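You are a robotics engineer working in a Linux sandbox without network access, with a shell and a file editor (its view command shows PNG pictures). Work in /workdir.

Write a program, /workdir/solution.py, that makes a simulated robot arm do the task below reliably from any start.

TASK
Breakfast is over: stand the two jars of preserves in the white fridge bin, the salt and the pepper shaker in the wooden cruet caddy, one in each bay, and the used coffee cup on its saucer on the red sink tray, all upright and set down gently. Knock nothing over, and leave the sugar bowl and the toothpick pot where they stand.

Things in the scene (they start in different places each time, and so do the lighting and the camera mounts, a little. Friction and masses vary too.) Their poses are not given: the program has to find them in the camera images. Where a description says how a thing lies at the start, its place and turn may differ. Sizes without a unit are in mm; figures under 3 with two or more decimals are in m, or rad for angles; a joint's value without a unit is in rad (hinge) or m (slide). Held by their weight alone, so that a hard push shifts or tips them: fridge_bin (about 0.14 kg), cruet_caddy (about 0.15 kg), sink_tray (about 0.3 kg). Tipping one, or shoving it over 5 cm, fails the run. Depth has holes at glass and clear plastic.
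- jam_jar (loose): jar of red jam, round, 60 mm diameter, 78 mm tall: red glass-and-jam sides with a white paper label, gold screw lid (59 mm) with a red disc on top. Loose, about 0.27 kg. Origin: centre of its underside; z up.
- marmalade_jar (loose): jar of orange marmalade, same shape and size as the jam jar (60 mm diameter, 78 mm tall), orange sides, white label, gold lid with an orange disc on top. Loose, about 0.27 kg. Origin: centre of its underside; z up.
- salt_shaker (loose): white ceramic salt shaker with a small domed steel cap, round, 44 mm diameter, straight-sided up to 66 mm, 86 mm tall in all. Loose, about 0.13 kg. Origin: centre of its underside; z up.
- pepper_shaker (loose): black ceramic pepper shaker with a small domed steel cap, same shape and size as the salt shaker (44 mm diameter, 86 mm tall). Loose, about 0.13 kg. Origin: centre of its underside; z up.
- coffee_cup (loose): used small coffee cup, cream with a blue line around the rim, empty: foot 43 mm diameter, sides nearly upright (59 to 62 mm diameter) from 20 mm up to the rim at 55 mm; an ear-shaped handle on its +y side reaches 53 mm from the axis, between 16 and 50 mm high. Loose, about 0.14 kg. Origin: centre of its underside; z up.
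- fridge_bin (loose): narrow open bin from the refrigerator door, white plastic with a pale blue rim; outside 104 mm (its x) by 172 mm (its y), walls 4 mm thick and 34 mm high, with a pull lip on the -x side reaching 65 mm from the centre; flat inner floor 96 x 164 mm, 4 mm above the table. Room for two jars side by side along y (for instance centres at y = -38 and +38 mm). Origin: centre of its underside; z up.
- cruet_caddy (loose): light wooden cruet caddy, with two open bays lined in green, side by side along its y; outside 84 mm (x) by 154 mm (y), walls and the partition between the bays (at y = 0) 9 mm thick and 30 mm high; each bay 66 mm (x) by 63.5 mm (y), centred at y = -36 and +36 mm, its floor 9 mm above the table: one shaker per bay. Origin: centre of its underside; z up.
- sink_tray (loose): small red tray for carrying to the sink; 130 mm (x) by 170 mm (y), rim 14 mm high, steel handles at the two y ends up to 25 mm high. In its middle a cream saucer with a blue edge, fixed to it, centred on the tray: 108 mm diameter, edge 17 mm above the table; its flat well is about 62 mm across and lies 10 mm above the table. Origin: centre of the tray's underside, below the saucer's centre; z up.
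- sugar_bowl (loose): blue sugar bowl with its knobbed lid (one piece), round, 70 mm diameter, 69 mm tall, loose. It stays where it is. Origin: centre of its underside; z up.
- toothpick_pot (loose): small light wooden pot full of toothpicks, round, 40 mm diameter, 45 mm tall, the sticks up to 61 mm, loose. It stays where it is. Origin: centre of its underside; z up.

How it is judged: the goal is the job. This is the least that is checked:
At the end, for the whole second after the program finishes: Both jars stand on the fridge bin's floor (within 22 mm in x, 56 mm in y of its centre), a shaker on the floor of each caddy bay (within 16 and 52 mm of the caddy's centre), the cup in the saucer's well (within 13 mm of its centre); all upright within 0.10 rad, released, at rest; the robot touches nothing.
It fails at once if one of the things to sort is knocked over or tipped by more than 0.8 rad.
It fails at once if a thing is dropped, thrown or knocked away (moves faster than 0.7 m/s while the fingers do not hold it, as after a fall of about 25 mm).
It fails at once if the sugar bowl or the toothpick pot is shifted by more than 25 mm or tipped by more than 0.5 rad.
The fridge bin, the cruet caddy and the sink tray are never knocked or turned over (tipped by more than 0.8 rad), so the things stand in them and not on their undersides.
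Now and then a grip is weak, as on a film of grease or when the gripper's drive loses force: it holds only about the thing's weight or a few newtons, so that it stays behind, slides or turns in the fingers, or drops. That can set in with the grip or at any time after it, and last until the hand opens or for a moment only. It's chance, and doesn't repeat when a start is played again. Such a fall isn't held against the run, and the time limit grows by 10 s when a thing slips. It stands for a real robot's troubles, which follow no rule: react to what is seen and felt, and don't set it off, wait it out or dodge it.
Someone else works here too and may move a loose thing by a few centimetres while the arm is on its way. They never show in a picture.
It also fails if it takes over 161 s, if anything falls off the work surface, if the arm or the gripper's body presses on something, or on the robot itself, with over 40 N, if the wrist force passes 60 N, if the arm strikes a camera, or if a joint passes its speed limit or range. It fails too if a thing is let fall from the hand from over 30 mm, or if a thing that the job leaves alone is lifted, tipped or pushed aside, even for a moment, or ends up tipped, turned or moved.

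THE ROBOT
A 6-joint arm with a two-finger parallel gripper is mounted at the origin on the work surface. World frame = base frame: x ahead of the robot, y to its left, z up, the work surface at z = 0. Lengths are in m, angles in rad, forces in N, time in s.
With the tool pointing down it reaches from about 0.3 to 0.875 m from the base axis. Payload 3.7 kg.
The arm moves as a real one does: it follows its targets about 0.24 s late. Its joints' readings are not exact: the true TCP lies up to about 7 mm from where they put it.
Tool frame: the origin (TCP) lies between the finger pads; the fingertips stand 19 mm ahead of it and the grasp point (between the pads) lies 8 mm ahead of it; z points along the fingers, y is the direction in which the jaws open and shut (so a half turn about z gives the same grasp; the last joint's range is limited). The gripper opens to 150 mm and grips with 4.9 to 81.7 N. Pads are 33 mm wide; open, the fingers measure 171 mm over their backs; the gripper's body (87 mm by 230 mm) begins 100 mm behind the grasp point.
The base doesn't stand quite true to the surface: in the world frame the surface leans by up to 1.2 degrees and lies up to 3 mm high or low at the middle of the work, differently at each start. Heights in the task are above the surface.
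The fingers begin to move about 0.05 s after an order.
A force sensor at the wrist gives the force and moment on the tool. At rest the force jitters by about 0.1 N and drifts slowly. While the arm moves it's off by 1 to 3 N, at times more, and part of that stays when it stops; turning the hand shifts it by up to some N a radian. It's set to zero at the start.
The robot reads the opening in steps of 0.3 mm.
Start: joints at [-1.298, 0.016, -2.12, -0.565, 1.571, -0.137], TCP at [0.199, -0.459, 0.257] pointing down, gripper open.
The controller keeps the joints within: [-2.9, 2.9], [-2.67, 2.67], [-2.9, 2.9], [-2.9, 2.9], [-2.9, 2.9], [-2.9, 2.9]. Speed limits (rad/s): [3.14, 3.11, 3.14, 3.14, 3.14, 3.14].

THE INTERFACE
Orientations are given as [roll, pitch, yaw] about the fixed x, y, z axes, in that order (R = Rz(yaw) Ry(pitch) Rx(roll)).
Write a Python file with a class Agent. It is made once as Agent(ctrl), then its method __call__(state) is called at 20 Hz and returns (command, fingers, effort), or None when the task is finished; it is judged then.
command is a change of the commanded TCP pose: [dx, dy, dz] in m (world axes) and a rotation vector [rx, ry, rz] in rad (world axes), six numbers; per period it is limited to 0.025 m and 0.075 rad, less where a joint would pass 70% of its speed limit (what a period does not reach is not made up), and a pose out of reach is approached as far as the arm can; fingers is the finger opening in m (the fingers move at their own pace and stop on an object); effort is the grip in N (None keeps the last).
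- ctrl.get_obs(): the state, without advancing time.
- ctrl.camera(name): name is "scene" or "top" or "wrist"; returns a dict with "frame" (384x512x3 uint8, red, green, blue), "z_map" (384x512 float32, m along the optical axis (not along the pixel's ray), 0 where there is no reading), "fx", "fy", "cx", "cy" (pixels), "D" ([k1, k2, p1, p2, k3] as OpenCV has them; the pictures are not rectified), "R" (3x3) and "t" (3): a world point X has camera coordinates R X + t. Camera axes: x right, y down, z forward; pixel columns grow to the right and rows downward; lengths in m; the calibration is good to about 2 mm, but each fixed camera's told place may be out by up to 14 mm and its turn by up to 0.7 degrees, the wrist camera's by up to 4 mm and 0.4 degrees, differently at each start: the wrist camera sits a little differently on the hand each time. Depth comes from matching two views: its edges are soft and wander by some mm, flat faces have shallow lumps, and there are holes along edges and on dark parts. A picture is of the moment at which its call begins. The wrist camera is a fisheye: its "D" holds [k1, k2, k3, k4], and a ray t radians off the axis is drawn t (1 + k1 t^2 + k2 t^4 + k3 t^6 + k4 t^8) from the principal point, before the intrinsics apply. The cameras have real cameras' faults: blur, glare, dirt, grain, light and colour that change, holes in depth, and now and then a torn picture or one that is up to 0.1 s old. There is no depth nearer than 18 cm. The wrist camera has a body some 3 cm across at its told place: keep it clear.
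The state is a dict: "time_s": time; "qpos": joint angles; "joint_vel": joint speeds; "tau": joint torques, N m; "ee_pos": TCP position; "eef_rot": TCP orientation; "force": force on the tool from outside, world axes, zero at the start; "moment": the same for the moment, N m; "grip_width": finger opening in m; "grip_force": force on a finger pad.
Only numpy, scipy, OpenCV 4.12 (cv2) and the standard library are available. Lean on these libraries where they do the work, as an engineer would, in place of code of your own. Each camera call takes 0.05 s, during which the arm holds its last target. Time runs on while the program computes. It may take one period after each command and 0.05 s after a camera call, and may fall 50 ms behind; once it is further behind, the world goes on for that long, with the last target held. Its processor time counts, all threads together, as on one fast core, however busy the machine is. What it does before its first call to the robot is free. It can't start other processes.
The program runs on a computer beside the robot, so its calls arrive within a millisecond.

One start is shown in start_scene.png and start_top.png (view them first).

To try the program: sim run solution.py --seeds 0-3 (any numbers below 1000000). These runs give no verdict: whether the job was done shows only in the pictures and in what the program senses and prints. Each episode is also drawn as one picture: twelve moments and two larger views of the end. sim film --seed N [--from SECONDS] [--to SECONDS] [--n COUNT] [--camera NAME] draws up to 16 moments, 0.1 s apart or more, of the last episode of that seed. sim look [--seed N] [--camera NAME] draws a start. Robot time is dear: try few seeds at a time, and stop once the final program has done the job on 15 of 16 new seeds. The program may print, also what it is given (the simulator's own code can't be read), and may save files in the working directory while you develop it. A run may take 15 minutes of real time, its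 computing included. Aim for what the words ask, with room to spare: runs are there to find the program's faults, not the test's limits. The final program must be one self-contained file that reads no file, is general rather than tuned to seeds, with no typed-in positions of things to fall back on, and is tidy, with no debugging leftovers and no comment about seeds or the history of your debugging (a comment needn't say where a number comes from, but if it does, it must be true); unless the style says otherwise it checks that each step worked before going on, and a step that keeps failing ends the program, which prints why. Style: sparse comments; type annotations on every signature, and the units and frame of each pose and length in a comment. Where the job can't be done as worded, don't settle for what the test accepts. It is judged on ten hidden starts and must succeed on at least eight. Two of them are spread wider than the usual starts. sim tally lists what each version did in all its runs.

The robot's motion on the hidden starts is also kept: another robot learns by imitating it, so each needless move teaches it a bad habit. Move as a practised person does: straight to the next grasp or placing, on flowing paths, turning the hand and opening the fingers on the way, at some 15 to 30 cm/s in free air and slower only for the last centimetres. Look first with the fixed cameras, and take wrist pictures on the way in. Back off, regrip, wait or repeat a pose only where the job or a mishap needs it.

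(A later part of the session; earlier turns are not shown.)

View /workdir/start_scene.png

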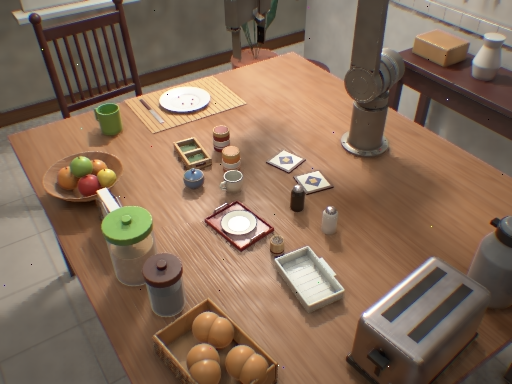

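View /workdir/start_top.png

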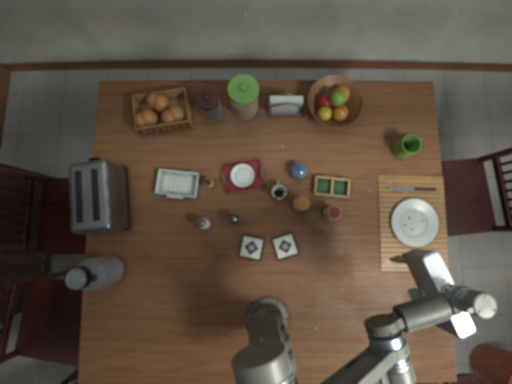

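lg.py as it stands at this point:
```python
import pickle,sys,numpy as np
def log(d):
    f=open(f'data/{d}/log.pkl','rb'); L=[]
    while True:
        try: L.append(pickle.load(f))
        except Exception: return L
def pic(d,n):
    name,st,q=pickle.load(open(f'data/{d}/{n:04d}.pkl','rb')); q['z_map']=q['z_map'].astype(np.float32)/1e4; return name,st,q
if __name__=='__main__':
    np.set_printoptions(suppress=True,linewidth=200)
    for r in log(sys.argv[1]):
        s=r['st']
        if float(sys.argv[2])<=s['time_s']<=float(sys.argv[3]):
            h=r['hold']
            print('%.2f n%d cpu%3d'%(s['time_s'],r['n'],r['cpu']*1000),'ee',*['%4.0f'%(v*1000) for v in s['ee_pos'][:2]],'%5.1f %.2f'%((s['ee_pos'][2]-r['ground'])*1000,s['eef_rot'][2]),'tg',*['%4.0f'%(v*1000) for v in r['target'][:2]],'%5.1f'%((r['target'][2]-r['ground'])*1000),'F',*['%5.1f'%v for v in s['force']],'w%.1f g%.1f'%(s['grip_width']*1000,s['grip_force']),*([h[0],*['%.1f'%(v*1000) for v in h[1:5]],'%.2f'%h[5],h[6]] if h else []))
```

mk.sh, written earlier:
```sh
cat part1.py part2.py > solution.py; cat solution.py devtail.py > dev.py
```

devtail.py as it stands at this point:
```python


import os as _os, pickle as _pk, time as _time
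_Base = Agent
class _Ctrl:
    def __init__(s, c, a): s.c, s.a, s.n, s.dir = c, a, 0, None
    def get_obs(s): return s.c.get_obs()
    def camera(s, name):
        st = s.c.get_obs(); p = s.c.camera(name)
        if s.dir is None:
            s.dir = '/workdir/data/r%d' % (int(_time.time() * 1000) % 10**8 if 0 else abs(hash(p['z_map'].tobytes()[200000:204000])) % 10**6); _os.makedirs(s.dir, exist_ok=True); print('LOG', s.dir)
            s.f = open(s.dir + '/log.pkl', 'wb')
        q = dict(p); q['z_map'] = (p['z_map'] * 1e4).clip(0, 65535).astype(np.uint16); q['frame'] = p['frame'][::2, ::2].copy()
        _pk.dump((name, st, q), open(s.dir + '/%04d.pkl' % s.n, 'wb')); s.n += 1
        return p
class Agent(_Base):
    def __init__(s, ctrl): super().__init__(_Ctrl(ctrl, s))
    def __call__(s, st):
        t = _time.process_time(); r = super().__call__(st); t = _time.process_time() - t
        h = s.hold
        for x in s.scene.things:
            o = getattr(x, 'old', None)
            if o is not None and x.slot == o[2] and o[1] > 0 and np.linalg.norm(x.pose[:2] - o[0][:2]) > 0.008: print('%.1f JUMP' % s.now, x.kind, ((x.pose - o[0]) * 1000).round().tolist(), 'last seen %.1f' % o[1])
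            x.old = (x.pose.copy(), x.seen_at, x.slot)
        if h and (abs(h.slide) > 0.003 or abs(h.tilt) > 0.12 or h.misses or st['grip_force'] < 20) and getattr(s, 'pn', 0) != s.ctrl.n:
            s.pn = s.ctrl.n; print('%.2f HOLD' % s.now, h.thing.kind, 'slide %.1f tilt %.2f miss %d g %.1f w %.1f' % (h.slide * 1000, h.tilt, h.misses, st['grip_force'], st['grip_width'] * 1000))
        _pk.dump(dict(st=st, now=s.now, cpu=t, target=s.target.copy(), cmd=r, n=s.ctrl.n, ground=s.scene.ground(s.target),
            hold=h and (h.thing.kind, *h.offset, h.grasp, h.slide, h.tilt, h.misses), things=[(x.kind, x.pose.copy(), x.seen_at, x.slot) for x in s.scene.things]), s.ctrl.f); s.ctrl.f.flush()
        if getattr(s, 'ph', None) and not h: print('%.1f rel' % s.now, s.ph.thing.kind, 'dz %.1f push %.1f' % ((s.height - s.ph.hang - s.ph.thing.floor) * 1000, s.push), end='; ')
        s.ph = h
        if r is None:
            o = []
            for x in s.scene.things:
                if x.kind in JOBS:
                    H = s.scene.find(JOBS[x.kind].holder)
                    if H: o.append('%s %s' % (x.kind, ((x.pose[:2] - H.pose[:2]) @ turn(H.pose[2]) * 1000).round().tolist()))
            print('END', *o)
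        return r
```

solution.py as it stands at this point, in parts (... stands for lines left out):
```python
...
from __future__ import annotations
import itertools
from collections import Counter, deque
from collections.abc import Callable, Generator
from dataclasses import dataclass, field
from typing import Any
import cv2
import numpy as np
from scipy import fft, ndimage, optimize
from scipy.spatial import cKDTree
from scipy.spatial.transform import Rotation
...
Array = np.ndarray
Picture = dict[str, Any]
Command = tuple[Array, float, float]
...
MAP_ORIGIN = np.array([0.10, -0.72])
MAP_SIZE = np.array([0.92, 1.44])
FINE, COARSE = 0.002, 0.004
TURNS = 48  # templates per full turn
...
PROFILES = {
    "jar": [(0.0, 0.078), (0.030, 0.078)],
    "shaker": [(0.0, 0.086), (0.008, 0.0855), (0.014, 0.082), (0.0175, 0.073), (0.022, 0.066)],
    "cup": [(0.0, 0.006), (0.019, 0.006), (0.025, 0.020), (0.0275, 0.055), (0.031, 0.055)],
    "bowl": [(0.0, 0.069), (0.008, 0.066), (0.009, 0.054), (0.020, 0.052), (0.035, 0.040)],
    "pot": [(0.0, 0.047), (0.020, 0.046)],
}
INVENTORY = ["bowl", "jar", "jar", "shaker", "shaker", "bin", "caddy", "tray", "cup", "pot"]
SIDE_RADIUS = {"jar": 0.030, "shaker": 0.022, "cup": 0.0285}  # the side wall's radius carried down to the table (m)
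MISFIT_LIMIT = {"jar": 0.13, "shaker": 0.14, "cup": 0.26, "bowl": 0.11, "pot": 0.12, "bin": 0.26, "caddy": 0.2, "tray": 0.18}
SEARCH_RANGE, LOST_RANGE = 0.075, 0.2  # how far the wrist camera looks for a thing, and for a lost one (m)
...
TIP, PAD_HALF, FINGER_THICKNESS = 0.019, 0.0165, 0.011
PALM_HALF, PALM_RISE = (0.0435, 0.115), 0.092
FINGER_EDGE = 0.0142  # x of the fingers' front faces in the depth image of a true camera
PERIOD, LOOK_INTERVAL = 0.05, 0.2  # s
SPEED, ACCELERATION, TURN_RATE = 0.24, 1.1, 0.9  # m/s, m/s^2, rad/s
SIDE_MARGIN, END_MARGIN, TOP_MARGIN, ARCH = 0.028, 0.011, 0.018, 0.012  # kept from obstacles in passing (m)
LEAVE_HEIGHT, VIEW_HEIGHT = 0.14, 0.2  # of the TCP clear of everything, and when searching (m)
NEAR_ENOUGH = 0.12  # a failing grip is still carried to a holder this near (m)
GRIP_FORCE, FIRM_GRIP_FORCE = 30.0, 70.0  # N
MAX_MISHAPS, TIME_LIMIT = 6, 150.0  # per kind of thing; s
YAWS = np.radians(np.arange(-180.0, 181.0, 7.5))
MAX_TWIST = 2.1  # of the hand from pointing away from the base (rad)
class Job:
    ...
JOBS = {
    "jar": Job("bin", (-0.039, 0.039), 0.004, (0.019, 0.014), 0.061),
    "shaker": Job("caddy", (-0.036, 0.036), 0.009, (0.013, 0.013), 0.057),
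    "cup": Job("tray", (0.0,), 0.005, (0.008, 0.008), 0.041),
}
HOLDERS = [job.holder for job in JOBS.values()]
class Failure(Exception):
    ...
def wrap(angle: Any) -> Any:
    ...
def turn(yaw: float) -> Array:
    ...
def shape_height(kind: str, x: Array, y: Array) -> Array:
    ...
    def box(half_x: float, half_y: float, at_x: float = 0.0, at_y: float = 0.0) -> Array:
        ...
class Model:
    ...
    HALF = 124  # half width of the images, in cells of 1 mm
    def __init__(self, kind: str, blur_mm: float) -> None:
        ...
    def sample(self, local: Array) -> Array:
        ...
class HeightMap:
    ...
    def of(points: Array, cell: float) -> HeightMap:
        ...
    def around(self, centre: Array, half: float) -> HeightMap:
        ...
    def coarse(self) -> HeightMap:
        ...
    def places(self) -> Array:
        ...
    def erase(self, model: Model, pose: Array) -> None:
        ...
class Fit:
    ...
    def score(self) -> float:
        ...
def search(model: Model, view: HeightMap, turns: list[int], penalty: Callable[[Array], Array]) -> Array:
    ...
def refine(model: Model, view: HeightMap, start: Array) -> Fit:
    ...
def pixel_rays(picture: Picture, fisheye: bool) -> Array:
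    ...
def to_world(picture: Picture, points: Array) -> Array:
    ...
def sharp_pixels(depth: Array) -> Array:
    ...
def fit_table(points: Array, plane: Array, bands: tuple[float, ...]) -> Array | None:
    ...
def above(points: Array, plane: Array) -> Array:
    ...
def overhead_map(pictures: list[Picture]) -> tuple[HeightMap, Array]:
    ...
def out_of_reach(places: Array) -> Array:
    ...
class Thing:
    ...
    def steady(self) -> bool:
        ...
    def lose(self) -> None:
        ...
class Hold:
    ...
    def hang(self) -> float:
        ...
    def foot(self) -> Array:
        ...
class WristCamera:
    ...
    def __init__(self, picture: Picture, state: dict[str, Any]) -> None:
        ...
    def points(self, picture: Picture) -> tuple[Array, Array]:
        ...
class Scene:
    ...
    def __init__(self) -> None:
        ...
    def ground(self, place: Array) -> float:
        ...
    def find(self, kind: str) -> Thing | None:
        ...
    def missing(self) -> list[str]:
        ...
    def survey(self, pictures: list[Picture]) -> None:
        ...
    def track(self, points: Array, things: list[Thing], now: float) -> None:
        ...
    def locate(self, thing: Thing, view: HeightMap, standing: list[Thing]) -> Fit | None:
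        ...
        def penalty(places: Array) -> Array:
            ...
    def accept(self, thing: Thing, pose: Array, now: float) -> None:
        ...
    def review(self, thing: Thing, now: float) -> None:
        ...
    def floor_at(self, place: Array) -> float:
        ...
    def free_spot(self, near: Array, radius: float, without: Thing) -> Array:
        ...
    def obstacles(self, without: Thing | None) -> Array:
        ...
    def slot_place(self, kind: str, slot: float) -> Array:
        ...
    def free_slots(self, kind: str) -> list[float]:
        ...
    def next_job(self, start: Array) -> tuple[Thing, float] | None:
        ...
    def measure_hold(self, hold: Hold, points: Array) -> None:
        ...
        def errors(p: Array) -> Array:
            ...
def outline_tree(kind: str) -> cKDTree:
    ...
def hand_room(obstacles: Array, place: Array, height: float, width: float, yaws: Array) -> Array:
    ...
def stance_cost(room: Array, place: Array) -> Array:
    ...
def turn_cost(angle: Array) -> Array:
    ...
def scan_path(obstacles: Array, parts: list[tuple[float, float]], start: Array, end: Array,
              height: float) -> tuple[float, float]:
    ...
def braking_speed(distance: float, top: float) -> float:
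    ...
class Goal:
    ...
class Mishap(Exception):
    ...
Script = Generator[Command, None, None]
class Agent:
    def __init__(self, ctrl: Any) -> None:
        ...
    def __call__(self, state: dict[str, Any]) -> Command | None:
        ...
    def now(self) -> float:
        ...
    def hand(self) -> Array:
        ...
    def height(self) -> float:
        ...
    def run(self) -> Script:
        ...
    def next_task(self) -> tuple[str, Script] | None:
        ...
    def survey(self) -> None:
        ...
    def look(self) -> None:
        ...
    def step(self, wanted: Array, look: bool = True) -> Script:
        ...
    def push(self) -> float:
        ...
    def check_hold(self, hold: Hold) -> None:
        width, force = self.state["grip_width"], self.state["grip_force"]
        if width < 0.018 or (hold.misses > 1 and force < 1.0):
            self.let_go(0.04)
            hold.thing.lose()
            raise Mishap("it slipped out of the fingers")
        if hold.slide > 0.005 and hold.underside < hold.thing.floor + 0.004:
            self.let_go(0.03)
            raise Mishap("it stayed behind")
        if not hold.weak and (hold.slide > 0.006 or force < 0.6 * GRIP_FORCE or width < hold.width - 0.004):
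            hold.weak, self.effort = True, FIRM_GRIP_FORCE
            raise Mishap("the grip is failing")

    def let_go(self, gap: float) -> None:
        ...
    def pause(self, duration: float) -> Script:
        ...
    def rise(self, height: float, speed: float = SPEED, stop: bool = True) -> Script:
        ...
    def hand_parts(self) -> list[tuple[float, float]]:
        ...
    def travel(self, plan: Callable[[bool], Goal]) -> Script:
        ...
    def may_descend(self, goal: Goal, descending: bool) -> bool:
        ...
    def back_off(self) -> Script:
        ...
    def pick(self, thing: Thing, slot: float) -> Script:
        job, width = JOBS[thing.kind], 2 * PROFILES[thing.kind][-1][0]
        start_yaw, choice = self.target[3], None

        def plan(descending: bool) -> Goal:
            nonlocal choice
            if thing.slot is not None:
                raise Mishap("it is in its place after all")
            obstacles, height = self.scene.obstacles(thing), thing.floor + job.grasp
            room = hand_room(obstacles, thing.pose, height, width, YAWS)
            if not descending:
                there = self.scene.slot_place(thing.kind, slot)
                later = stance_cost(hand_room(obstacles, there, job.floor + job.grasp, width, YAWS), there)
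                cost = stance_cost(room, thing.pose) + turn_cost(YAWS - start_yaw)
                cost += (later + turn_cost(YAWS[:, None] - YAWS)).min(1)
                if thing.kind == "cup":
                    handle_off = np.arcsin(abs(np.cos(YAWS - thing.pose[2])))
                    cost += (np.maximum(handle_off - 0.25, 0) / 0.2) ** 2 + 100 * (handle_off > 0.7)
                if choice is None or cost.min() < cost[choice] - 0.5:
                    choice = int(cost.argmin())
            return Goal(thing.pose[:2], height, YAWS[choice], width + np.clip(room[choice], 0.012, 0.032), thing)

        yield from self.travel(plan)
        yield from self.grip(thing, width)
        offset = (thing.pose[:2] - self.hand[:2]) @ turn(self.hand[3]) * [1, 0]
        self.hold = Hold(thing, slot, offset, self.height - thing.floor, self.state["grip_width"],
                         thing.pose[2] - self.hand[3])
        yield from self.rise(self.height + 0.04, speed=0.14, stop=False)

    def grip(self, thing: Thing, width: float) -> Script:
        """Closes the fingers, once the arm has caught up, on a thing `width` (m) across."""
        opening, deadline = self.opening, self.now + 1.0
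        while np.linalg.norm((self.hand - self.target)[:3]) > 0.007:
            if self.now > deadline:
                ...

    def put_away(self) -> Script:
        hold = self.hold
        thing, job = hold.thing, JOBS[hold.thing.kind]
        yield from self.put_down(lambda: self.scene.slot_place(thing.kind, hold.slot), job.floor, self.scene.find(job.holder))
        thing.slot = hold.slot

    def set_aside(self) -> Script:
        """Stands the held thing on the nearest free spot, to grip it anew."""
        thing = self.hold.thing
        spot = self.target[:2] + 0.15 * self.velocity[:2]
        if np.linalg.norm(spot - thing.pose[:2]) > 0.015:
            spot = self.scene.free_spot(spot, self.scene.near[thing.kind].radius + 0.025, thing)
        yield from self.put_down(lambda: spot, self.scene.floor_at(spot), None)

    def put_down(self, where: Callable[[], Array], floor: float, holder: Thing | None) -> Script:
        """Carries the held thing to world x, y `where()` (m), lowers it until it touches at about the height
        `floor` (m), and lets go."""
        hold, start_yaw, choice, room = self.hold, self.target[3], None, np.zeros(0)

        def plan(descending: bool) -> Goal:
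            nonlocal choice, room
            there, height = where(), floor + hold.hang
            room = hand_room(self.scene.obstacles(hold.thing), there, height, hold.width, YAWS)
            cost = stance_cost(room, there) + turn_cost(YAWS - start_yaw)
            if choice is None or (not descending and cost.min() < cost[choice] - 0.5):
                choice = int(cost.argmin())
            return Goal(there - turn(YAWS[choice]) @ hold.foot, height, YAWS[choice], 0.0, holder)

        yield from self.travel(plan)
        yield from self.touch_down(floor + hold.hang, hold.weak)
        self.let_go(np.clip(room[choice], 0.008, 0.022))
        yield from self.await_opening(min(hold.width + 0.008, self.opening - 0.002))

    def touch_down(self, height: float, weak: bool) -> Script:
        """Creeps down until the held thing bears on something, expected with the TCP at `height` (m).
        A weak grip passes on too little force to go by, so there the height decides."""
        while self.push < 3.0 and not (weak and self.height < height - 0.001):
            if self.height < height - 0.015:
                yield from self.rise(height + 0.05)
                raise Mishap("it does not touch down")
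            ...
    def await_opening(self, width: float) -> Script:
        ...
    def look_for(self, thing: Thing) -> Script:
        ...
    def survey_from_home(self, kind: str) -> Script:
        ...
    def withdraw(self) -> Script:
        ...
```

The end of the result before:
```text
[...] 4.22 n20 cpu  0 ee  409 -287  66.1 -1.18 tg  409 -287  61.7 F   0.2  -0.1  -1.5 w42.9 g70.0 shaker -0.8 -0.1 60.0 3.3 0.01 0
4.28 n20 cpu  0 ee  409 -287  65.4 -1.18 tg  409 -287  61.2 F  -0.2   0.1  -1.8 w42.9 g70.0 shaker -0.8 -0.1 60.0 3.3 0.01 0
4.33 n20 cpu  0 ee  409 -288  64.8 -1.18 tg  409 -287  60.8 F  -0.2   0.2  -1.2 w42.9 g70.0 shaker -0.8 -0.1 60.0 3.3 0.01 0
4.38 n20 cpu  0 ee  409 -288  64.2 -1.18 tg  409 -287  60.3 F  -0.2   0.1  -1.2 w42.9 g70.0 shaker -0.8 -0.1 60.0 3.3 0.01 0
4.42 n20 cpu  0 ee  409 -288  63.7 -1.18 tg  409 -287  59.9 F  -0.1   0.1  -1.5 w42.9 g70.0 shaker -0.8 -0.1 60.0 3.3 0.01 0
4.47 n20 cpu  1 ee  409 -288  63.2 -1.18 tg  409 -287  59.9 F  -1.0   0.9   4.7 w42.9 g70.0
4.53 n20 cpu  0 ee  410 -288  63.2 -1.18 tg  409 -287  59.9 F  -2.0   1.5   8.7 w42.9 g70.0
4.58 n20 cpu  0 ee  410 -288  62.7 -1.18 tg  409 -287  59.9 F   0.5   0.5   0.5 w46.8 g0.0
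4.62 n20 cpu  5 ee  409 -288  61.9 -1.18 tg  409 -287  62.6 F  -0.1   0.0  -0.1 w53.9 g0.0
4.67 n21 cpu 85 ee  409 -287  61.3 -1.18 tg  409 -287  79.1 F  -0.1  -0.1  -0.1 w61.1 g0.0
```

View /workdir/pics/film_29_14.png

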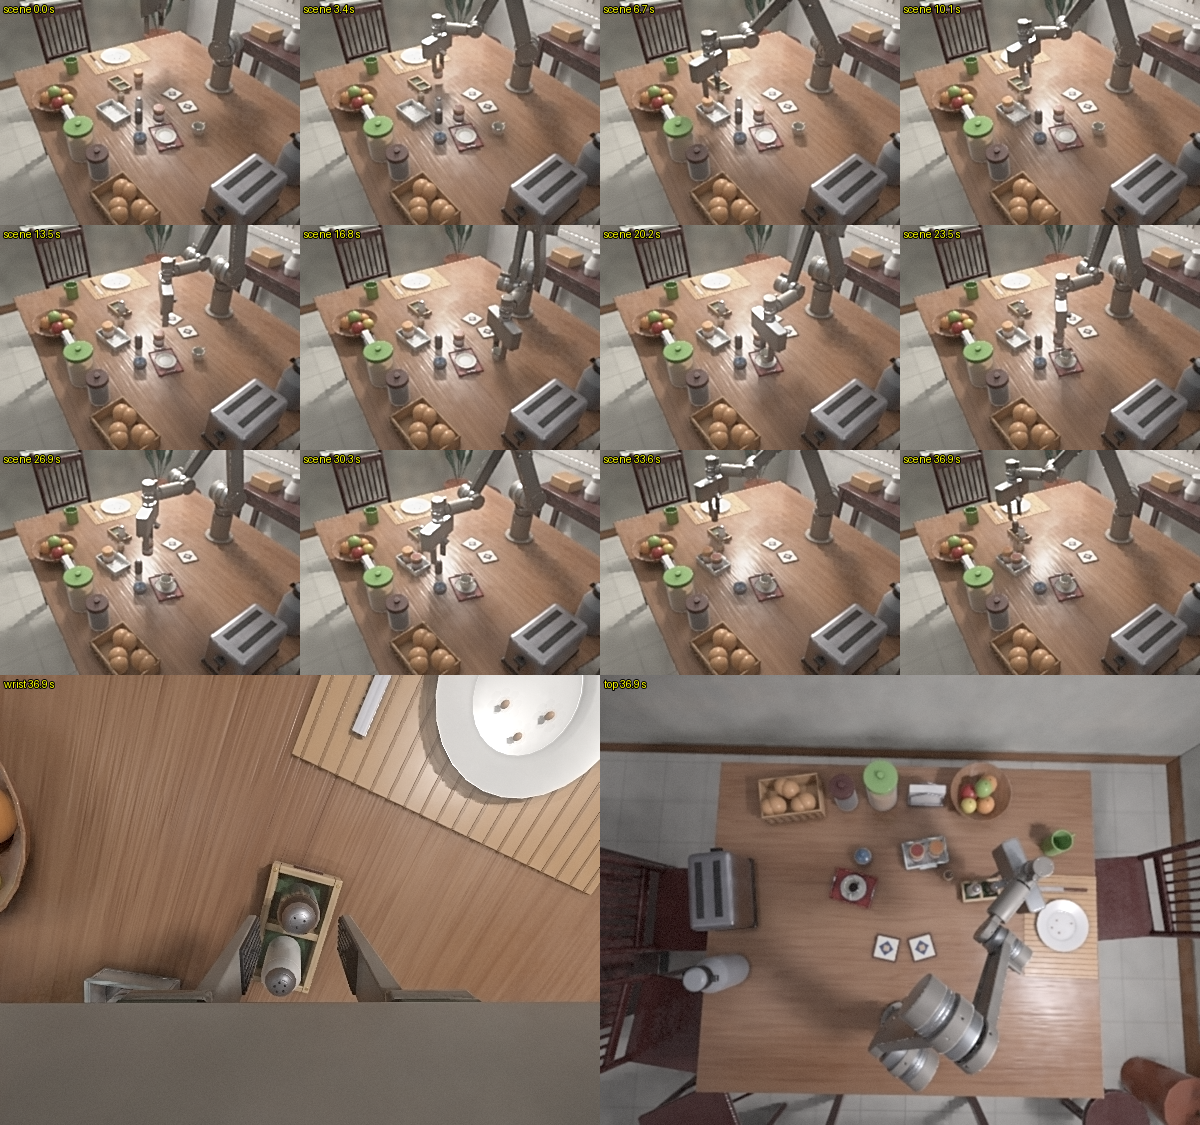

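```bash
cd /workdir; sed -i "s/x.slot == o\[2\] and/x.slot == o[2] and not (getattr(s,'ph',None) and s.ph.thing is x) and/" devtail.py
cat > droptail.py <<'E'

_Dev = Agent
class Agent(_Dev):
    def __call__(s, st):
        r = super().__call__(st)
        if r is None: return r
        if s.hold and not hasattr(s, 'td') and np.linalg.norm(s.hand[:2] - s.hold.thing.pose[:2]) > 0.06:
            s.td = s.now; print('DROP', s.now, s.hold.underside)
        if hasattr(s, 'td') and s.now < s.td + 0.2: return r[0], 0.075, r[2]
        return r
E
echo "cat dev.py droptail.py > drop.py" >> mk.sh; sh mk.sh; sim run drop.py --seeds 7
```

```text
seed 7: ran (35.18 s, 0.12 s of it while the program computed)
  peaks (forces smoothed over 0.04 s; joint_speed as a share of its limit): {'wrist_N': 9.96, 'joint_speed': 0.27}
  printed:
    LOG /workdir/data/r410524
    DROP 4.675 0.05938188219906169
    4.8 s, shaker: the grip is failing
    4.83 HOLD shaker slide 6.0 tilt -0.03 miss 0 g 0.0 w 47.4
    5.03 HOLD shaker slide 6.0 tilt -0.03 miss 1 g 0.0 w 69.4
    5.2 s, shaker: it slipped out of the fingers
    5.2 rel shaker dz 40.4 push 0.6; 5.4 JUMP shaker [-78.0, -3.0, -0.0] last seen 5.2
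    10.3 rel shaker dz -0.2 push 7.2; 16.3 rel cup dz 0.0 push 5.4; 21.8 rel shaker dz 0.1 push 6.2; 27.5 rel jar dz 0.9 push 7.0; 32.9 rel jar dz 0.9 push 6.2; All five things are in their places after 33.9 s.
    END jar [0.0, 38.0] jar [1.0, -40.0] shaker [-2.0, 37.0] shaker [-3.0, -35.0] cup [3.0, -2.0]
seed 7 drawn, picture: /workdir/pics/film_30_7.png
1 run
```

```bash
cd /workdir; python3 - <<'E'
s=open('part2.py').read()
s=s.replace('''        yield from self.travel(plan)
        yield from self.grip(thing, width)
        offset''','''        yield from self.travel(plan)
        yield from self.take(thing, slot)

    def take(self, thing: Thing, slot: float) -> Script:
        """Grips the thing between the fingers and starts to lift it, straight up in case it stays behind."""
        yield from self.grip(thing, 2 * PROFILES[thing.kind][-1][0])
        offset''')
a=s.index("    def set_aside"); b=s.index("    def put_down")
s=s[:a]+'''    def set_aside(self) -> Script:
        """Stands a thing whose grip is failing on the nearest free spot and grips it anew."""
        hold, thing = self.hold, self.hold.thing
        spot = self.target[:2] + 0.15 * self.velocity[:2]
        if np.linalg.norm(spot - thing.pose[:2]) > 0.015:
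            spot = self.scene.free_spot(spot, self.scene.near[thing.kind].radius + 0.025, thing)
        for command in self.put_down(lambda: spot, self.scene.floor_at(spot), None):
            yield command
            if not hold.weak:
                return
        if abs(hold.tilt) < 0.1:
            goal = Goal(thing.pose[:2], thing.floor + JOBS[thing.kind].grasp, self.target[3], self.opening)
            yield from self.travel(lambda _: goal)
            yield from self.take(thing, hold.slot)

'''+s[b:]
s=s.replace('''        if not hold.weak and (hold.slide > 0.006 or force < 0.6 * GRIP_FORCE or width < hold.width - 0.004):
            hold.weak, self.effort = True, FIRM_GRIP_FORCE
''','''        was_weak = hold.weak
        hold.weak = hold.slide > 0.006 or force < 0.6 * GRIP_FORCE or width < hold.width - 0.004
        if hold.weak and not was_weak:
            self.effort = FIRM_GRIP_FORCE
''')
s=s.replace("there, height = where(), floor + hold.hang\n","there, height = where(), floor + hold.hang + 0.001\n")
open('part2.py','w').write(s)
E
cat > droptail.py <<'E'

_Dev = Agent
class Agent(_Dev):
    done = set(); td = -9; rng = np.random.default_rng(1); frac = 0.5
    def __call__(s, st):
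        r = super().__call__(st)
        if r is None: return r
        h = s.hold
        if h and id(h.thing) not in s.done and len(s.done) < 5:
            D = np.linalg.norm(s.scene.slot_place(h.thing.kind, h.slot) - h.thing.pose[:2])
            if np.linalg.norm(s.hand[:2] - h.thing.pose[:2]) > s.frac * D:
                s.td = s.now; s.done.add(id(h.thing)); print('DROP %.1f' % s.now, h.thing.kind, '%.3f frac %.2f' % (h.underside, s.frac)); s.frac = s.rng.uniform(0.1, 0.95)
        if s.now < s.td + 0.1: return r[0], 0.075, r[2]
        return r
E
sh mk.sh; sim run drop.py --seeds 0,12,5 2>&1 | grep -v "HOLD\|JUMP"
```

```text
seed 0: ran (34.25 s, 0.2 s of it while the program computed)
  peaks (forces smoothed over 0.04 s; joint_speed as a share of its limit): {'wrist_N': 51.81, 'joint_speed': 0.32}
  printed:
    LOG /workdir/data/r80524
    DROP 4.2 jar 0.114 frac 0.50
    4.3 s, jar: the grip is failing
    4.8 s, jar: it slipped out of the fingers
    9.9 s, jar: it is nowhere to be seen standing
    DROP 14.3 shaker 0.099 frac 0.54
    14.5 s, shaker: the grip is failing
    14.9 s, shaker: it slipped out of the fingers
    14.9 rel shaker dz 80.5 push 0.0; 21.1 s, shaker: it is nowhere to be seen standing
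    DROP 26.2 cup 0.055 frac 0.91
    26.3 s, cup: the grip is failing
    26.6 rel cup dz 6.6 push 53.1; 29.5 s, shaker: the grip is failing
    29.9 s, shaker: it stayed behind
    29.9 rel shaker dz 0.2 push -0.7; DROP 32.5 shaker 0.087 frac 0.22
    32.6 s, shaker: the grip is failing
    33.0 s, shaker: it slipped out of the fingers
    Stopping: shaker: too many mishaps, the last being that it slipped out of the fingers.
    33.0 rel shaker dz 207.0 push -0.7; END jar [-311.0, 401.0] shaker [-127.0, 139.0] cup [-6.0, -4.0]
seed 12: ran (46.69 s, 0.16 s of it while the program computed)
  peaks (forces smoothed over 0.04 s; joint_speed as a share of its limit): {'wrist_N': 60.73, 'joint_speed': 0.26}
  printed:
    LOG /workdir/data/r68225
    DROP 4.5 jar 0.084 frac 0.50
    4.6 s, jar: the grip is failing
    5.0 s, jar: it slipped out of the fingers
    5.0 rel jar dz 59.7 push 0.0; 10.3 s, jar: it is nowhere to be seen standing
    DROP 15.7 shaker 0.065 frac 0.54
    15.8 s, shaker: the grip is failing
    16.2 s, shaker: it slipped out of the fingers
    22.2 s, shaker: it is nowhere to be seen standing
    DROP 28.6 shaker 0.068 frac 0.91
    28.7 s, shaker: the grip is failing
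    29.1 rel shaker dz 0.5 push 23.5; DROP 32.9 cup 0.111 frac 0.22
    33.0 s, cup: the grip is failing
    33.5 s, cup: it slipped out of the fingers
    33.5 rel cup dz 86.4 push -1.3; 39.8 s, cup: it is nowhere to be seen standing
    44.3 s, jar: the grip is failing
    44.7 s, jar: it stayed behind
    44.7 rel jar dz 0.4 push 2.1; 46.2 s, jar: the grip is failing
    46.6 s, jar: it stayed behind
    Stopping: jar: too many mishaps, the last being that it stayed behind.
    46.6 rel jar dz 0.4 push 6.6; END jar [-376.0, 448.0] shaker [6.0, -38.0]
seed 5: ran (51.91 s, 0.36 s of it while the program computed)
  peaks (forces smoothed over 0.04 s; joint_speed as a share of its limit): {'wrist_N': 10.56, 'joint_speed': 0.26}
  printed:
    LOG /workdir/data/r376032
    DROP 4.1 jar 0.064 frac 0.50
    4.2 s, jar: the grip is failing
    4.7 s, jar: it slipped out of the fingers
    4.7 rel jar dz 59.1 push -0.6; 9.8 s, jar: it is nowhere to be seen standing
    DROP 14.7 shaker 0.116 frac 0.54
    14.8 s, shaker: the grip is failing
    15.2 s, shaker: it slipped out of the fingers
    15.2 rel shaker dz 158.9 push 1.6; 21.3 s, shaker: it is nowhere to be seen standing
    DROP 26.6 shaker 0.061 frac 0.91
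    26.8 s, shaker: the grip is failing
    27.1 rel shaker dz 2.3 push 11.6; DROP 31.1 cup 0.110 frac 0.22
    31.2 s, cup: the grip is failing
    31.7 s, cup: it slipped out of the fingers
    38.2 s, cup: it is nowhere to be seen standing
    DROP 44.4 jar 0.089 frac 0.91
    44.5 s, jar: the grip is failing
    44.9 s, jar: it slipped out of the fingers
    44.9 rel jar dz 10.4 push 0.2; 50.2 s, jar: it is nowhere to be seen standing
    50.6 s, jar: it is nowhere to be seen standing
    Stopping: jar: too many mishaps, the last being that it is nowhere to be seen standing.
    END shaker [-3.0, -32.0]
seed 0 drawn, picture: /workdir/pics/film_33_0.png
seed 5 drawn, picture: /workdir/pics/film_33_5.png
seed 12 drawn, picture: /workdir/pics/film_33_12.png
3 run
```

View /workdir/pics/film_33_5.png

View /workdir/pics/film_33_12.png

```bash
cd /workdir; python3 lg.py r68225 4.3 5.4;echo; python3 lg.py r68225 28.4 29.5; echo;  python3 lg.py r68225 43.8 46.7
```

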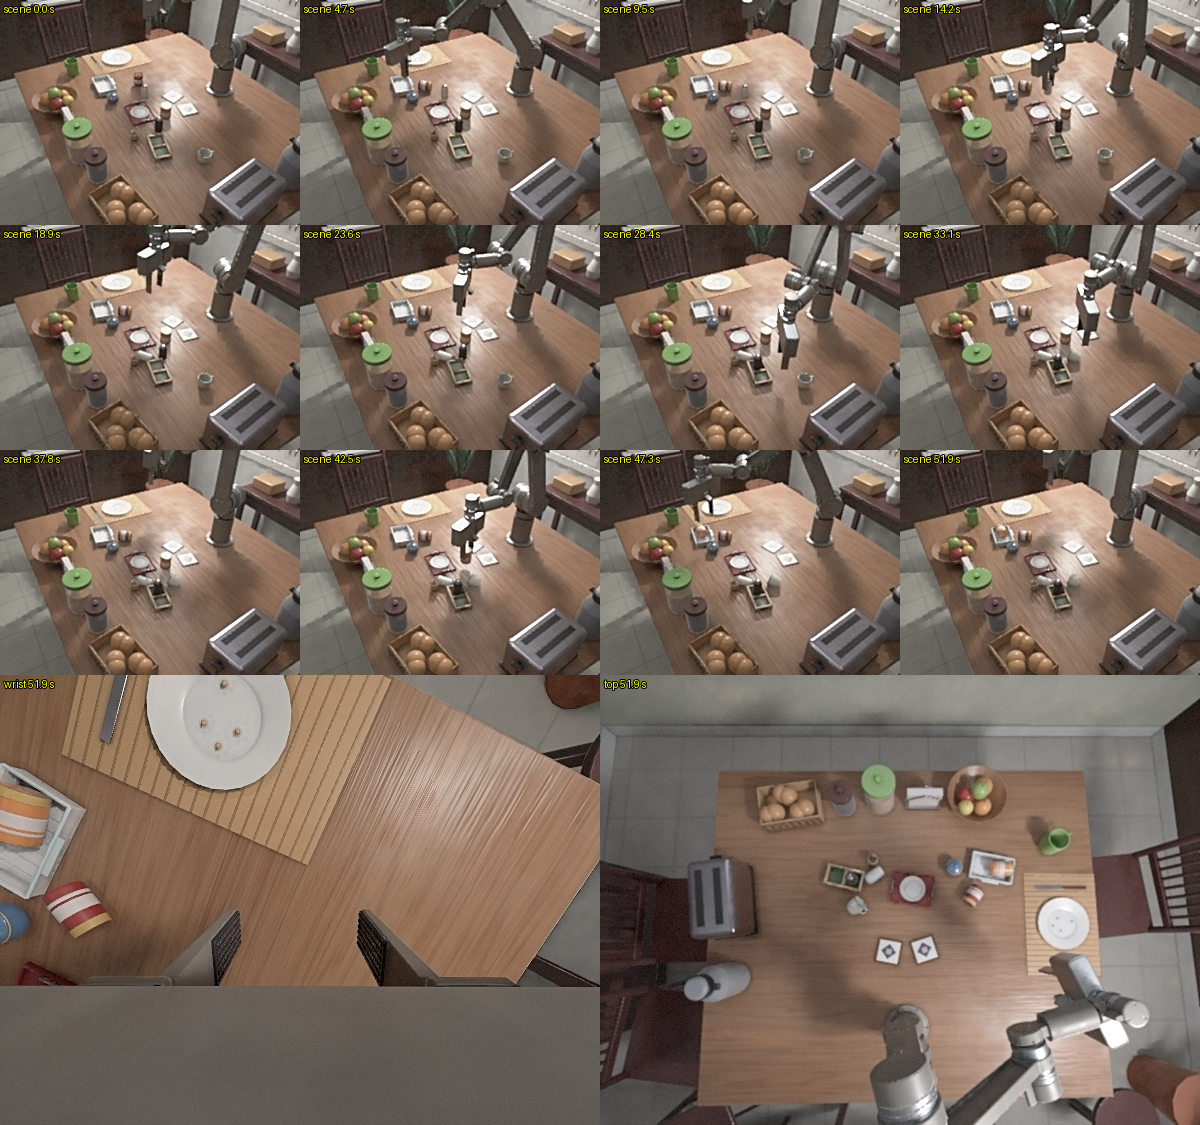

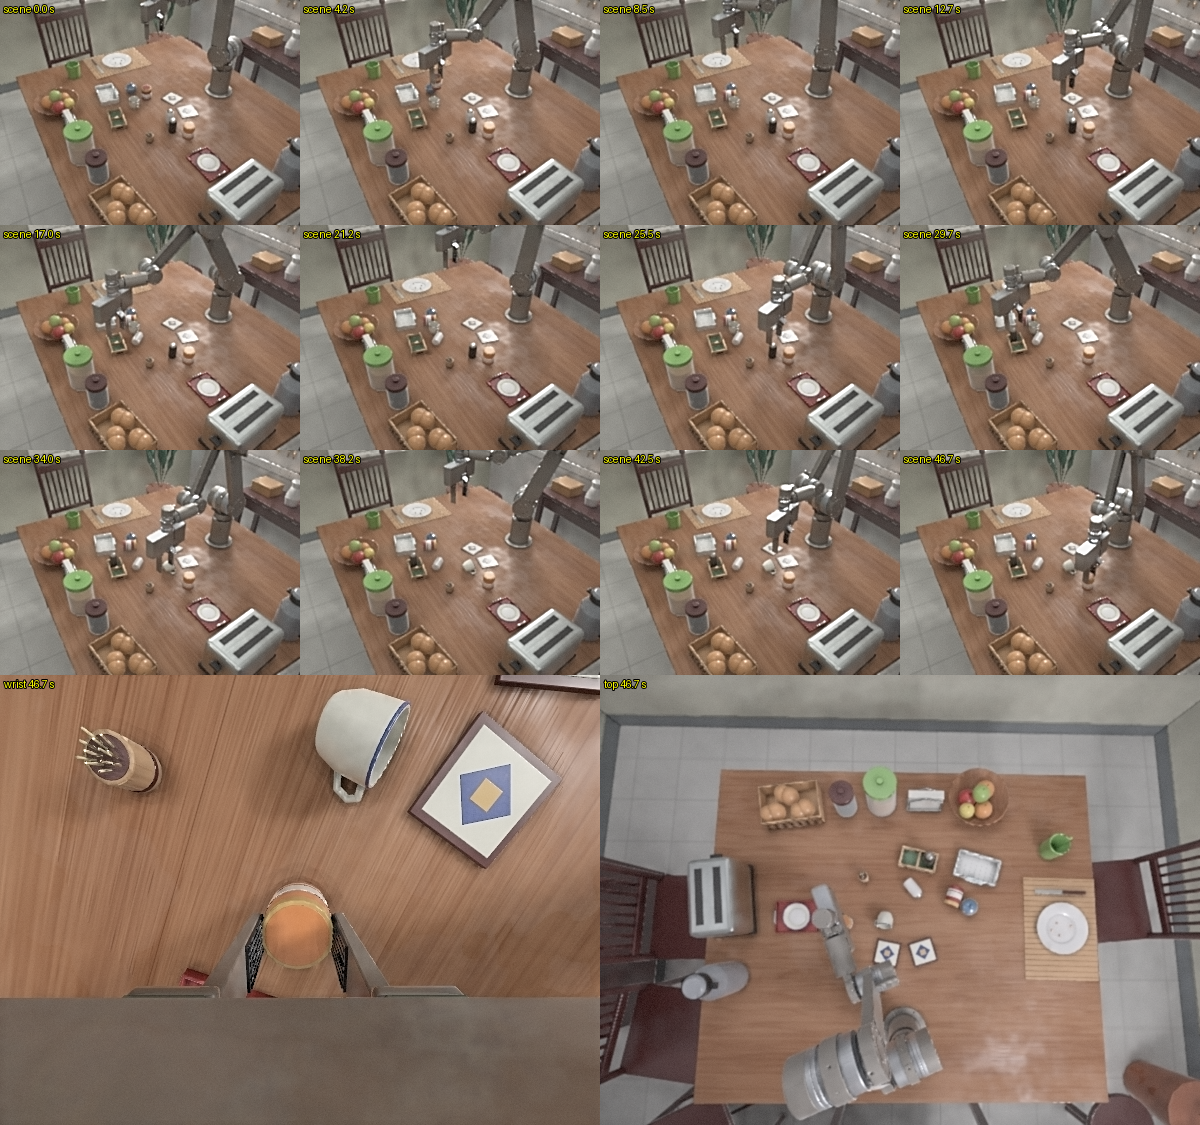

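```text
4.31 n23 cpu105 ee  504 -185 147.0 -1.18 tg  579 -216 137.0 F  -2.2   2.1  -3.5 w58.7 g30.0 jar -1.0 0.3 64.2 -0.5 0.00 0
4.41 n23 cpu  0 ee  526 -195 147.0 -1.18 tg  590 -221 133.9 F   1.7   0.2  -3.9 w58.7 g30.0 jar -1.0 0.3 64.2 -0.5 0.00 0
4.46 n23 cpu  0 ee  536 -199 146.1 -1.18 tg  600 -225 131.8 F  -0.9   0.7  -1.5 w58.7 g30.0 jar -1.0 0.3 64.2 -0.5 0.00 0
4.51 n24 cpu 80 ee  546 -203 144.2 -1.18 tg  621 -234 128.8 F  -0.1  -0.7  -2.2 w58.7 g30.0 jar -1.1 0.5 64.2 -0.5 0.00 0
4.61 n24 cpu  0 ee  569 -213 140.4 -1.18 tg  628 -237 127.8 F   0.5  -0.1  -0.0 w69.4 g0.0 jar -1.1 0.5 64.2 -0.5 0.00 0
4.66 n24 cpu  0 ee  579 -217 138.2 -1.18 tg  633 -240 126.3 F  -0.6  -0.5  -1.2 w69.1 g0.0 jar -1.1 0.5 64.2 -0.5 0.00 0
4.71 n25 cpu 85 ee  589 -221 136.0 -1.18 tg  638 -242 122.1 F  -0.0  -0.1  -0.2 w63.5 g0.0 jar -1.1 0.5 64.2 -0.5 0.00 1
4.81 n25 cpu  0 ee  609 -230 132.6 -1.18 tg  639 -243 120.5 F   0.4   0.1  -0.9 w47.1 g0.0 jar -1.1 0.5 64.2 -0.5 0.00 1
4.86 n25 cpu  0 ee  617 -233 131.1 -1.18 tg  640 -243 119.2 F   0.2  -0.8   0.7 w38.4 g0.0 jar -1.1 0.5 64.2 -0.5 0.00 1
4.91 n26 cpu113 ee  623 -236 129.4 -1.18 tg  648 -251 121.1 F   0.4   0.3  -0.4 w29.5 g0.0 jar -8.8 0.1 64.2 -2.3 -0.06 0
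5.01 n26 cpu  0 ee  632 -240 125.4 -1.18 tg  651 -253 123.9 F   0.7   0.4  -0.1 w11.9 g0.0
5.06 n26 cpu  0 ee  634 -241 123.6 -1.18 tg  652 -254 128.2 F  -0.9   0.8  -0.3 w4.5 g0.0
5.11 n27 cpu 60 ee  637 -243 122.5 -1.18 tg  652 -254 135.9 F  -1.4   0.0  -1.1 w8.3 g0.0
5.21 n27 cpu  0 ee  644 -247 124.0 -1.18 tg  652 -254 137.2 F  -0.3   0.5  -0.8 w23.5 g0.0
5.26 n27 cpu  0 ee  647 -249 125.9 -1.18 tg  652 -254 137.2 F   0.9  -0.1   0.1 w32.2 g0.0
5.31 n28 cpu 89 ee  649 -251 128.1 -1.18 tg  652 -254 137.3 F  -0.4  -0.0   0.6 w41.1 g0.0

28.41 n144 cpu  0 ee  630  -32 129.9 -1.18 tg  666  -78 118.7 F   1.1   0.5  -0.1 w43.2 g30.0 shaker -0.5 -0.0 59.9 0.6 0.00 0
28.46 n145 cpu 63 ee  637  -41 127.9 -1.18 tg  670  -83 105.1 F  -0.2  -0.4  -0.3 w43.2 g30.0 shaker -0.4 0.0 59.9 0.4 0.00 0
28.56 n145 cpu  0 ee  651  -57 124.6 -1.18 tg  670  -83  97.1 F  -0.5  -1.6  -0.6 w43.2 g30.0 shaker -0.4 0.0 59.9 0.4 0.00 0
28.61 n145 cpu  0 ee  656  -64 122.9 -1.18 tg  670  -83  90.4 F   1.3   1.0  -1.8 w43.2 g30.0 shaker -0.4 0.0 59.9 0.4 0.00 0
28.66 n146 cpu 76 ee  660  -69 119.7 -1.18 tg  670  -83  80.1 F  -0.3   0.4  -0.4 w43.2 g30.0 shaker -0.3 -0.1 59.9 0.4 0.01 0
28.76 n146 cpu  0 ee  665  -76 109.0 -1.18 tg  670  -83  77.3 F   0.6   0.3   1.3 w54.2 g0.0 shaker -0.3 -0.1 59.9 0.4 0.01 0
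28.81 n146 cpu  0 ee  666  -78 102.9 -1.18 tg  670  -83  75.1 F  -1.0   0.9   3.2 w54.8 g2.0 shaker -0.3 -0.1 59.9 0.4 0.01 0
28.86 n147 cpu114 ee  667  -80  97.0 -1.18 tg  670  -83  81.6 F  -0.9  -0.2   0.8 w49.2 g0.0 shaker -10.0 -5.1 59.9 28.7 0.76 0
28.96 n147 cpu  0 ee  672  -82  90.9 -1.18 tg  670  -83  87.7 F  -6.8   2.0  34.3 w39.0 g68.3 shaker -10.0 -5.1 59.9 28.7 0.76 0
29.01 n147 cpu  0 ee  675  -83  90.9 -1.18 tg  670  -83  96.5 F  -8.5   2.5  43.5 w39.0 g70.6 shaker -10.0 -5.1 59.9 28.7 0.76 0
29.06 n148 cpu 89 ee  676  -84  91.0 -1.18 tg  670  -83 103.1 F  -7.3   2.8  38.1 w39.0 g69.3
29.16 n148 cpu  0 ee  675  -83  91.3 -1.18 tg  670  -83 103.7 F   2.7   0.2  10.4 w39.0 g61.8
29.21 n148 cpu  0 ee  672  -83  91.0 -1.18 tg  670  -83 103.7 F  -0.4  -0.8  -0.9 w42.6 g0.0
29.26 n148 cpu  0 ee  670  -83  91.7 -1.18 tg  670  -83 103.7 F   0.2   0.1  -0.5 w49.8 g0.0
29.31 n148 cpu  2 ee  670  -83  93.9 -1.18 tg  670  -83 106.5 F   0.5   0.4   0.3 w58.1 g0.0
29.36 n149 cpu 60 ee  670  -83  96.8 -1.18 tg  670  -83 123.0 F   0.1   0.2   1.0 w62.6 g0.0
29.46 n149 cpu  1 ee  670  -83 101.7 -1.18 tg  668  -84 130.7 F  -0.9  -0.2   0.5 w65.0 g0.0

43.81 n220 cpu  0 ee  406  242  67.5 -1.18 tg  406  243  62.4 F  -0.7  -0.5  -0.0 w92.1 g0.0
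43.86 n220 cpu  0 ee  406  242  66.2 -1.18 tg  406  243  62.4 F   0.1  -0.6   0.2 w92.1 g0.0
43.91 n220 cpu  0 ee  406  243  65.4 -1.18 tg  406  243  62.4 F   0.2   0.1  -0.2 w88.2 g0.0
43.96 n220 cpu  0 ee  406  243  65.0 -1.18 tg  406  243  62.4 F  -0.1  -0.2  -0.0 w81.1 g0.0
44.01 n220 cpu  0 ee  406  243  64.6 -1.18 tg  406  243  62.4 F  -0.6   0.1   0.3 w72.7 g0.0
44.06 n220 cpu  0 ee  406  243  64.4 -1.18 tg  406  243  62.4 F  -0.3  -0.0   0.4 w64.1 g0.0
44.11 n220 cpu  0 ee  406  243  64.2 -1.18 tg  406  243  62.4 F  -2.2  -0.7   4.6 w58.7 g30.0
44.16 n220 cpu  0 ee  406  243  64.2 -1.18 tg  406  243  65.2 F  -3.8  -2.0   7.9 w58.7 g30.0 jar -0.5 -0.0 64.2 0.0 0.00 0
44.21 n221 cpu111 ee  406  243  64.2 -1.18 tg  406  243  79.2 F  -3.8  -2.1   8.3 w58.7 g30.0 jar -0.5 0.4 64.2 -0.7 0.00 0
44.31 n221 cpu  1 ee  406  243  64.1 -1.18 tg  406  243  83.4 F   0.8   0.4   0.5 w59.3 g7.8 jar -0.5 0.4 64.2 -0.7 0.00 0
44.36 n221 cpu  0 ee  406  243  64.2 -1.18 tg  406  243  84.9 F   1.0  -0.0  -1.7 w59.0 g6.3 jar -0.5 0.4 64.2 -0.7 0.00 0
44.41 n222 cpu 81 ee  404  242  65.7 -1.18 tg  406  243  76.9 F   1.5  -0.4  -1.5 w59.0 g6.1 jar -0.8 0.1 64.2 0.9 0.01 0
44.51 n222 cpu  0 ee  405  242  74.1 -1.18 tg  406  243  73.9 F  -1.2  -1.0   1.1 w59.0 g6.1 jar -0.8 0.1 64.2 0.9 0.01 0
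44.56 n222 cpu  0 ee  406  243  78.1 -1.18 tg  406  243  71.6 F  -1.6  -0.9   3.0 w57.5 g6.5 jar -0.8 0.1 64.2 0.9 0.01 0
44.61 n223 cpu 93 ee  407  243  80.3 -1.18 tg  406  243  77.9 F  -0.6  -0.7   1.7 w55.7 g5.7
44.71 n223 cpu  0 ee  407  243  78.7 -1.18 tg  406  243  83.8 F  -3.9  -0.9   6.6 w56.3 g6.4
44.76 n223 cpu  0 ee  406  243  76.9 -1.18 tg  406  243  92.4 F  -0.2   0.4   0.2 w60.2 g0.0
44.81 n224 cpu 70 ee  406  243  76.0 -1.18 tg  406  243 107.5 F  -0.1  -0.1   0.2 w67.0 g0.0
44.91 n224 cpu  0 ee  404  242  78.5 -1.18 tg  406  243 112.4 F  -1.1   0.6  -1.3 w83.4 g0.0
44.96 n224 cpu  0 ee  404  242  82.6 -1.18 tg  406  243 114.5 F  -0.9   0.3   0.2 w86.7 g0.0
45.01 n225 cpu 64 ee  405  242  87.9 -1.18 tg  407  243 107.6 F  -0.1   0.3  -0.6 w90.0 g0.0
45.11 n225 cpu  0 ee  406  243 100.6 -1.18 tg  407  244 101.5 F   0.0   0.5   1.1 w91.8 g0.0
45.16 n225 cpu  0 ee  407  243 105.6 -1.18 tg  407  244  93.5 F  -0.5  -0.1   2.2 w91.8 g0.0
45.21 n226 cpu 57 ee  408  243 108.4 -1.18 tg  407  244  77.7 F  -0.0  -0.5   1.6 w92.1 g0.0
45.31 n226 cpu  0 ee  408  243 106.0 -1.18 tg  407  244  72.5 F  -0.7  -0.6   1.5 w92.1 g0.0
45.36 n226 cpu  0 ee  408  243 102.3 -1.18 tg  407  244  69.3 F  -1.6  -1.2   1.4 w92.1 g0.0
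45.41 n227 cpu 67 ee  408  243  97.3 -1.18 tg  407  244  64.4 F  -0.4  -0.3   1.3 w92.1 g0.0
45.51 n227 cpu  0 ee  407  243  84.4 -1.18 tg  407  244  63.3 F   0.5   0.6   0.2 w92.1 g0.0
45.56 n227 cpu  0 ee  407  243  79.0 -1.18 tg  407  244  62.5 F   0.2   0.4  -0.8 w92.1 g0.0
45.61 n228 cpu 61 ee  407  243  74.6 -1.18 tg  407  244  61.5 F  -0.7   0.3  -0.5 w92.1 g0.0
45.71 n228 cpu  0 ee  407  243  68.3 -1.18 tg  407  244  61.5 F  -0.6  -0.9   0.3 w92.1 g0.0
45.76 n228 cpu  0 ee  407  243  66.4 -1.18 tg  407  244  61.5 F  -0.6  -0.3  -0.3 w92.1 g0.0
45.81 n228 cpu  0 ee  407  243  65.2 -1.18 tg  407  244  61.5 F  -0.2   0.1   0.1 w88.2 g0.0
45.86 n228 cpu  0 ee  407  243  64.4 -1.18 tg  407  244  61.5 F   0.2   0.0   0.1 w81.1 g0.0
45.91 n228 cpu  0 ee  407  243  63.9 -1.18 tg  407  244  61.5 F  -0.3  -0.1   0.1 w72.7 g0.0
45.96 n228 cpu  0 ee  407  243  63.5 -1.18 tg  407  244  61.5 F  -0.4  -0.2   0.1 w64.1 g0.0
46.01 n228 cpu  0 ee  407  243  63.3 -1.18 tg  407  244  61.5 F  -2.6  -0.9   6.3 w58.7 g30.0
46.06 n228 cpu  0 ee  408  243  63.3 -1.18 tg  407  244  64.3 F  -4.4  -2.0   8.2 w58.7 g30.0 jar -0.8 -0.0 63.3 0.0 0.00 0
46.11 n229 cpu 69 ee  408  243  63.3 -1.18 tg  407  244  78.3 F  -4.1  -2.3   9.0 w58.7 g30.0 jar -0.9 -0.4 63.3 -0.7 0.00 0
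46.21 n229 cpu  2 ee  408  243  63.3 -1.18 tg  407  244  82.5 F   1.0   0.4  -0.1 w59.0 g12.1 jar -0.9 -0.4 63.3 -0.7 0.00 0
46.26 n229 cpu  0 ee  407  243  63.4 -1.18 tg  407  244  84.0 F   0.1   0.1  -1.1 w59.0 g10.8 jar -0.9 -0.4 63.3 -0.7 0.00 0
46.31 n230 cpu102 ee  406  243  64.8 -1.18 tg  407  243  76.0 F  -0.2   0.2  -1.1 w59.0 g10.7 jar -1.1 0.2 63.3 0.7 0.01 0
46.41 n230 cpu  0 ee  406  243  73.1 -1.18 tg  407  243  72.9 F  -1.4  -0.6  -1.4 w58.7 g10.7 jar -1.1 0.2 63.3 0.7 0.01 0
46.46 n230 cpu  0 ee  407  243  77.1 -1.18 tg  407  243  70.6 F  -1.8   0.1   0.6 w58.1 g10.6 jar -1.1 0.2 63.3 0.7 0.01 0
46.51 n231 cpu117 ee  408  244  79.5 -1.18 tg  407  243  70.6 F  -0.6   0.1   4.1 w55.7 g10.2
```

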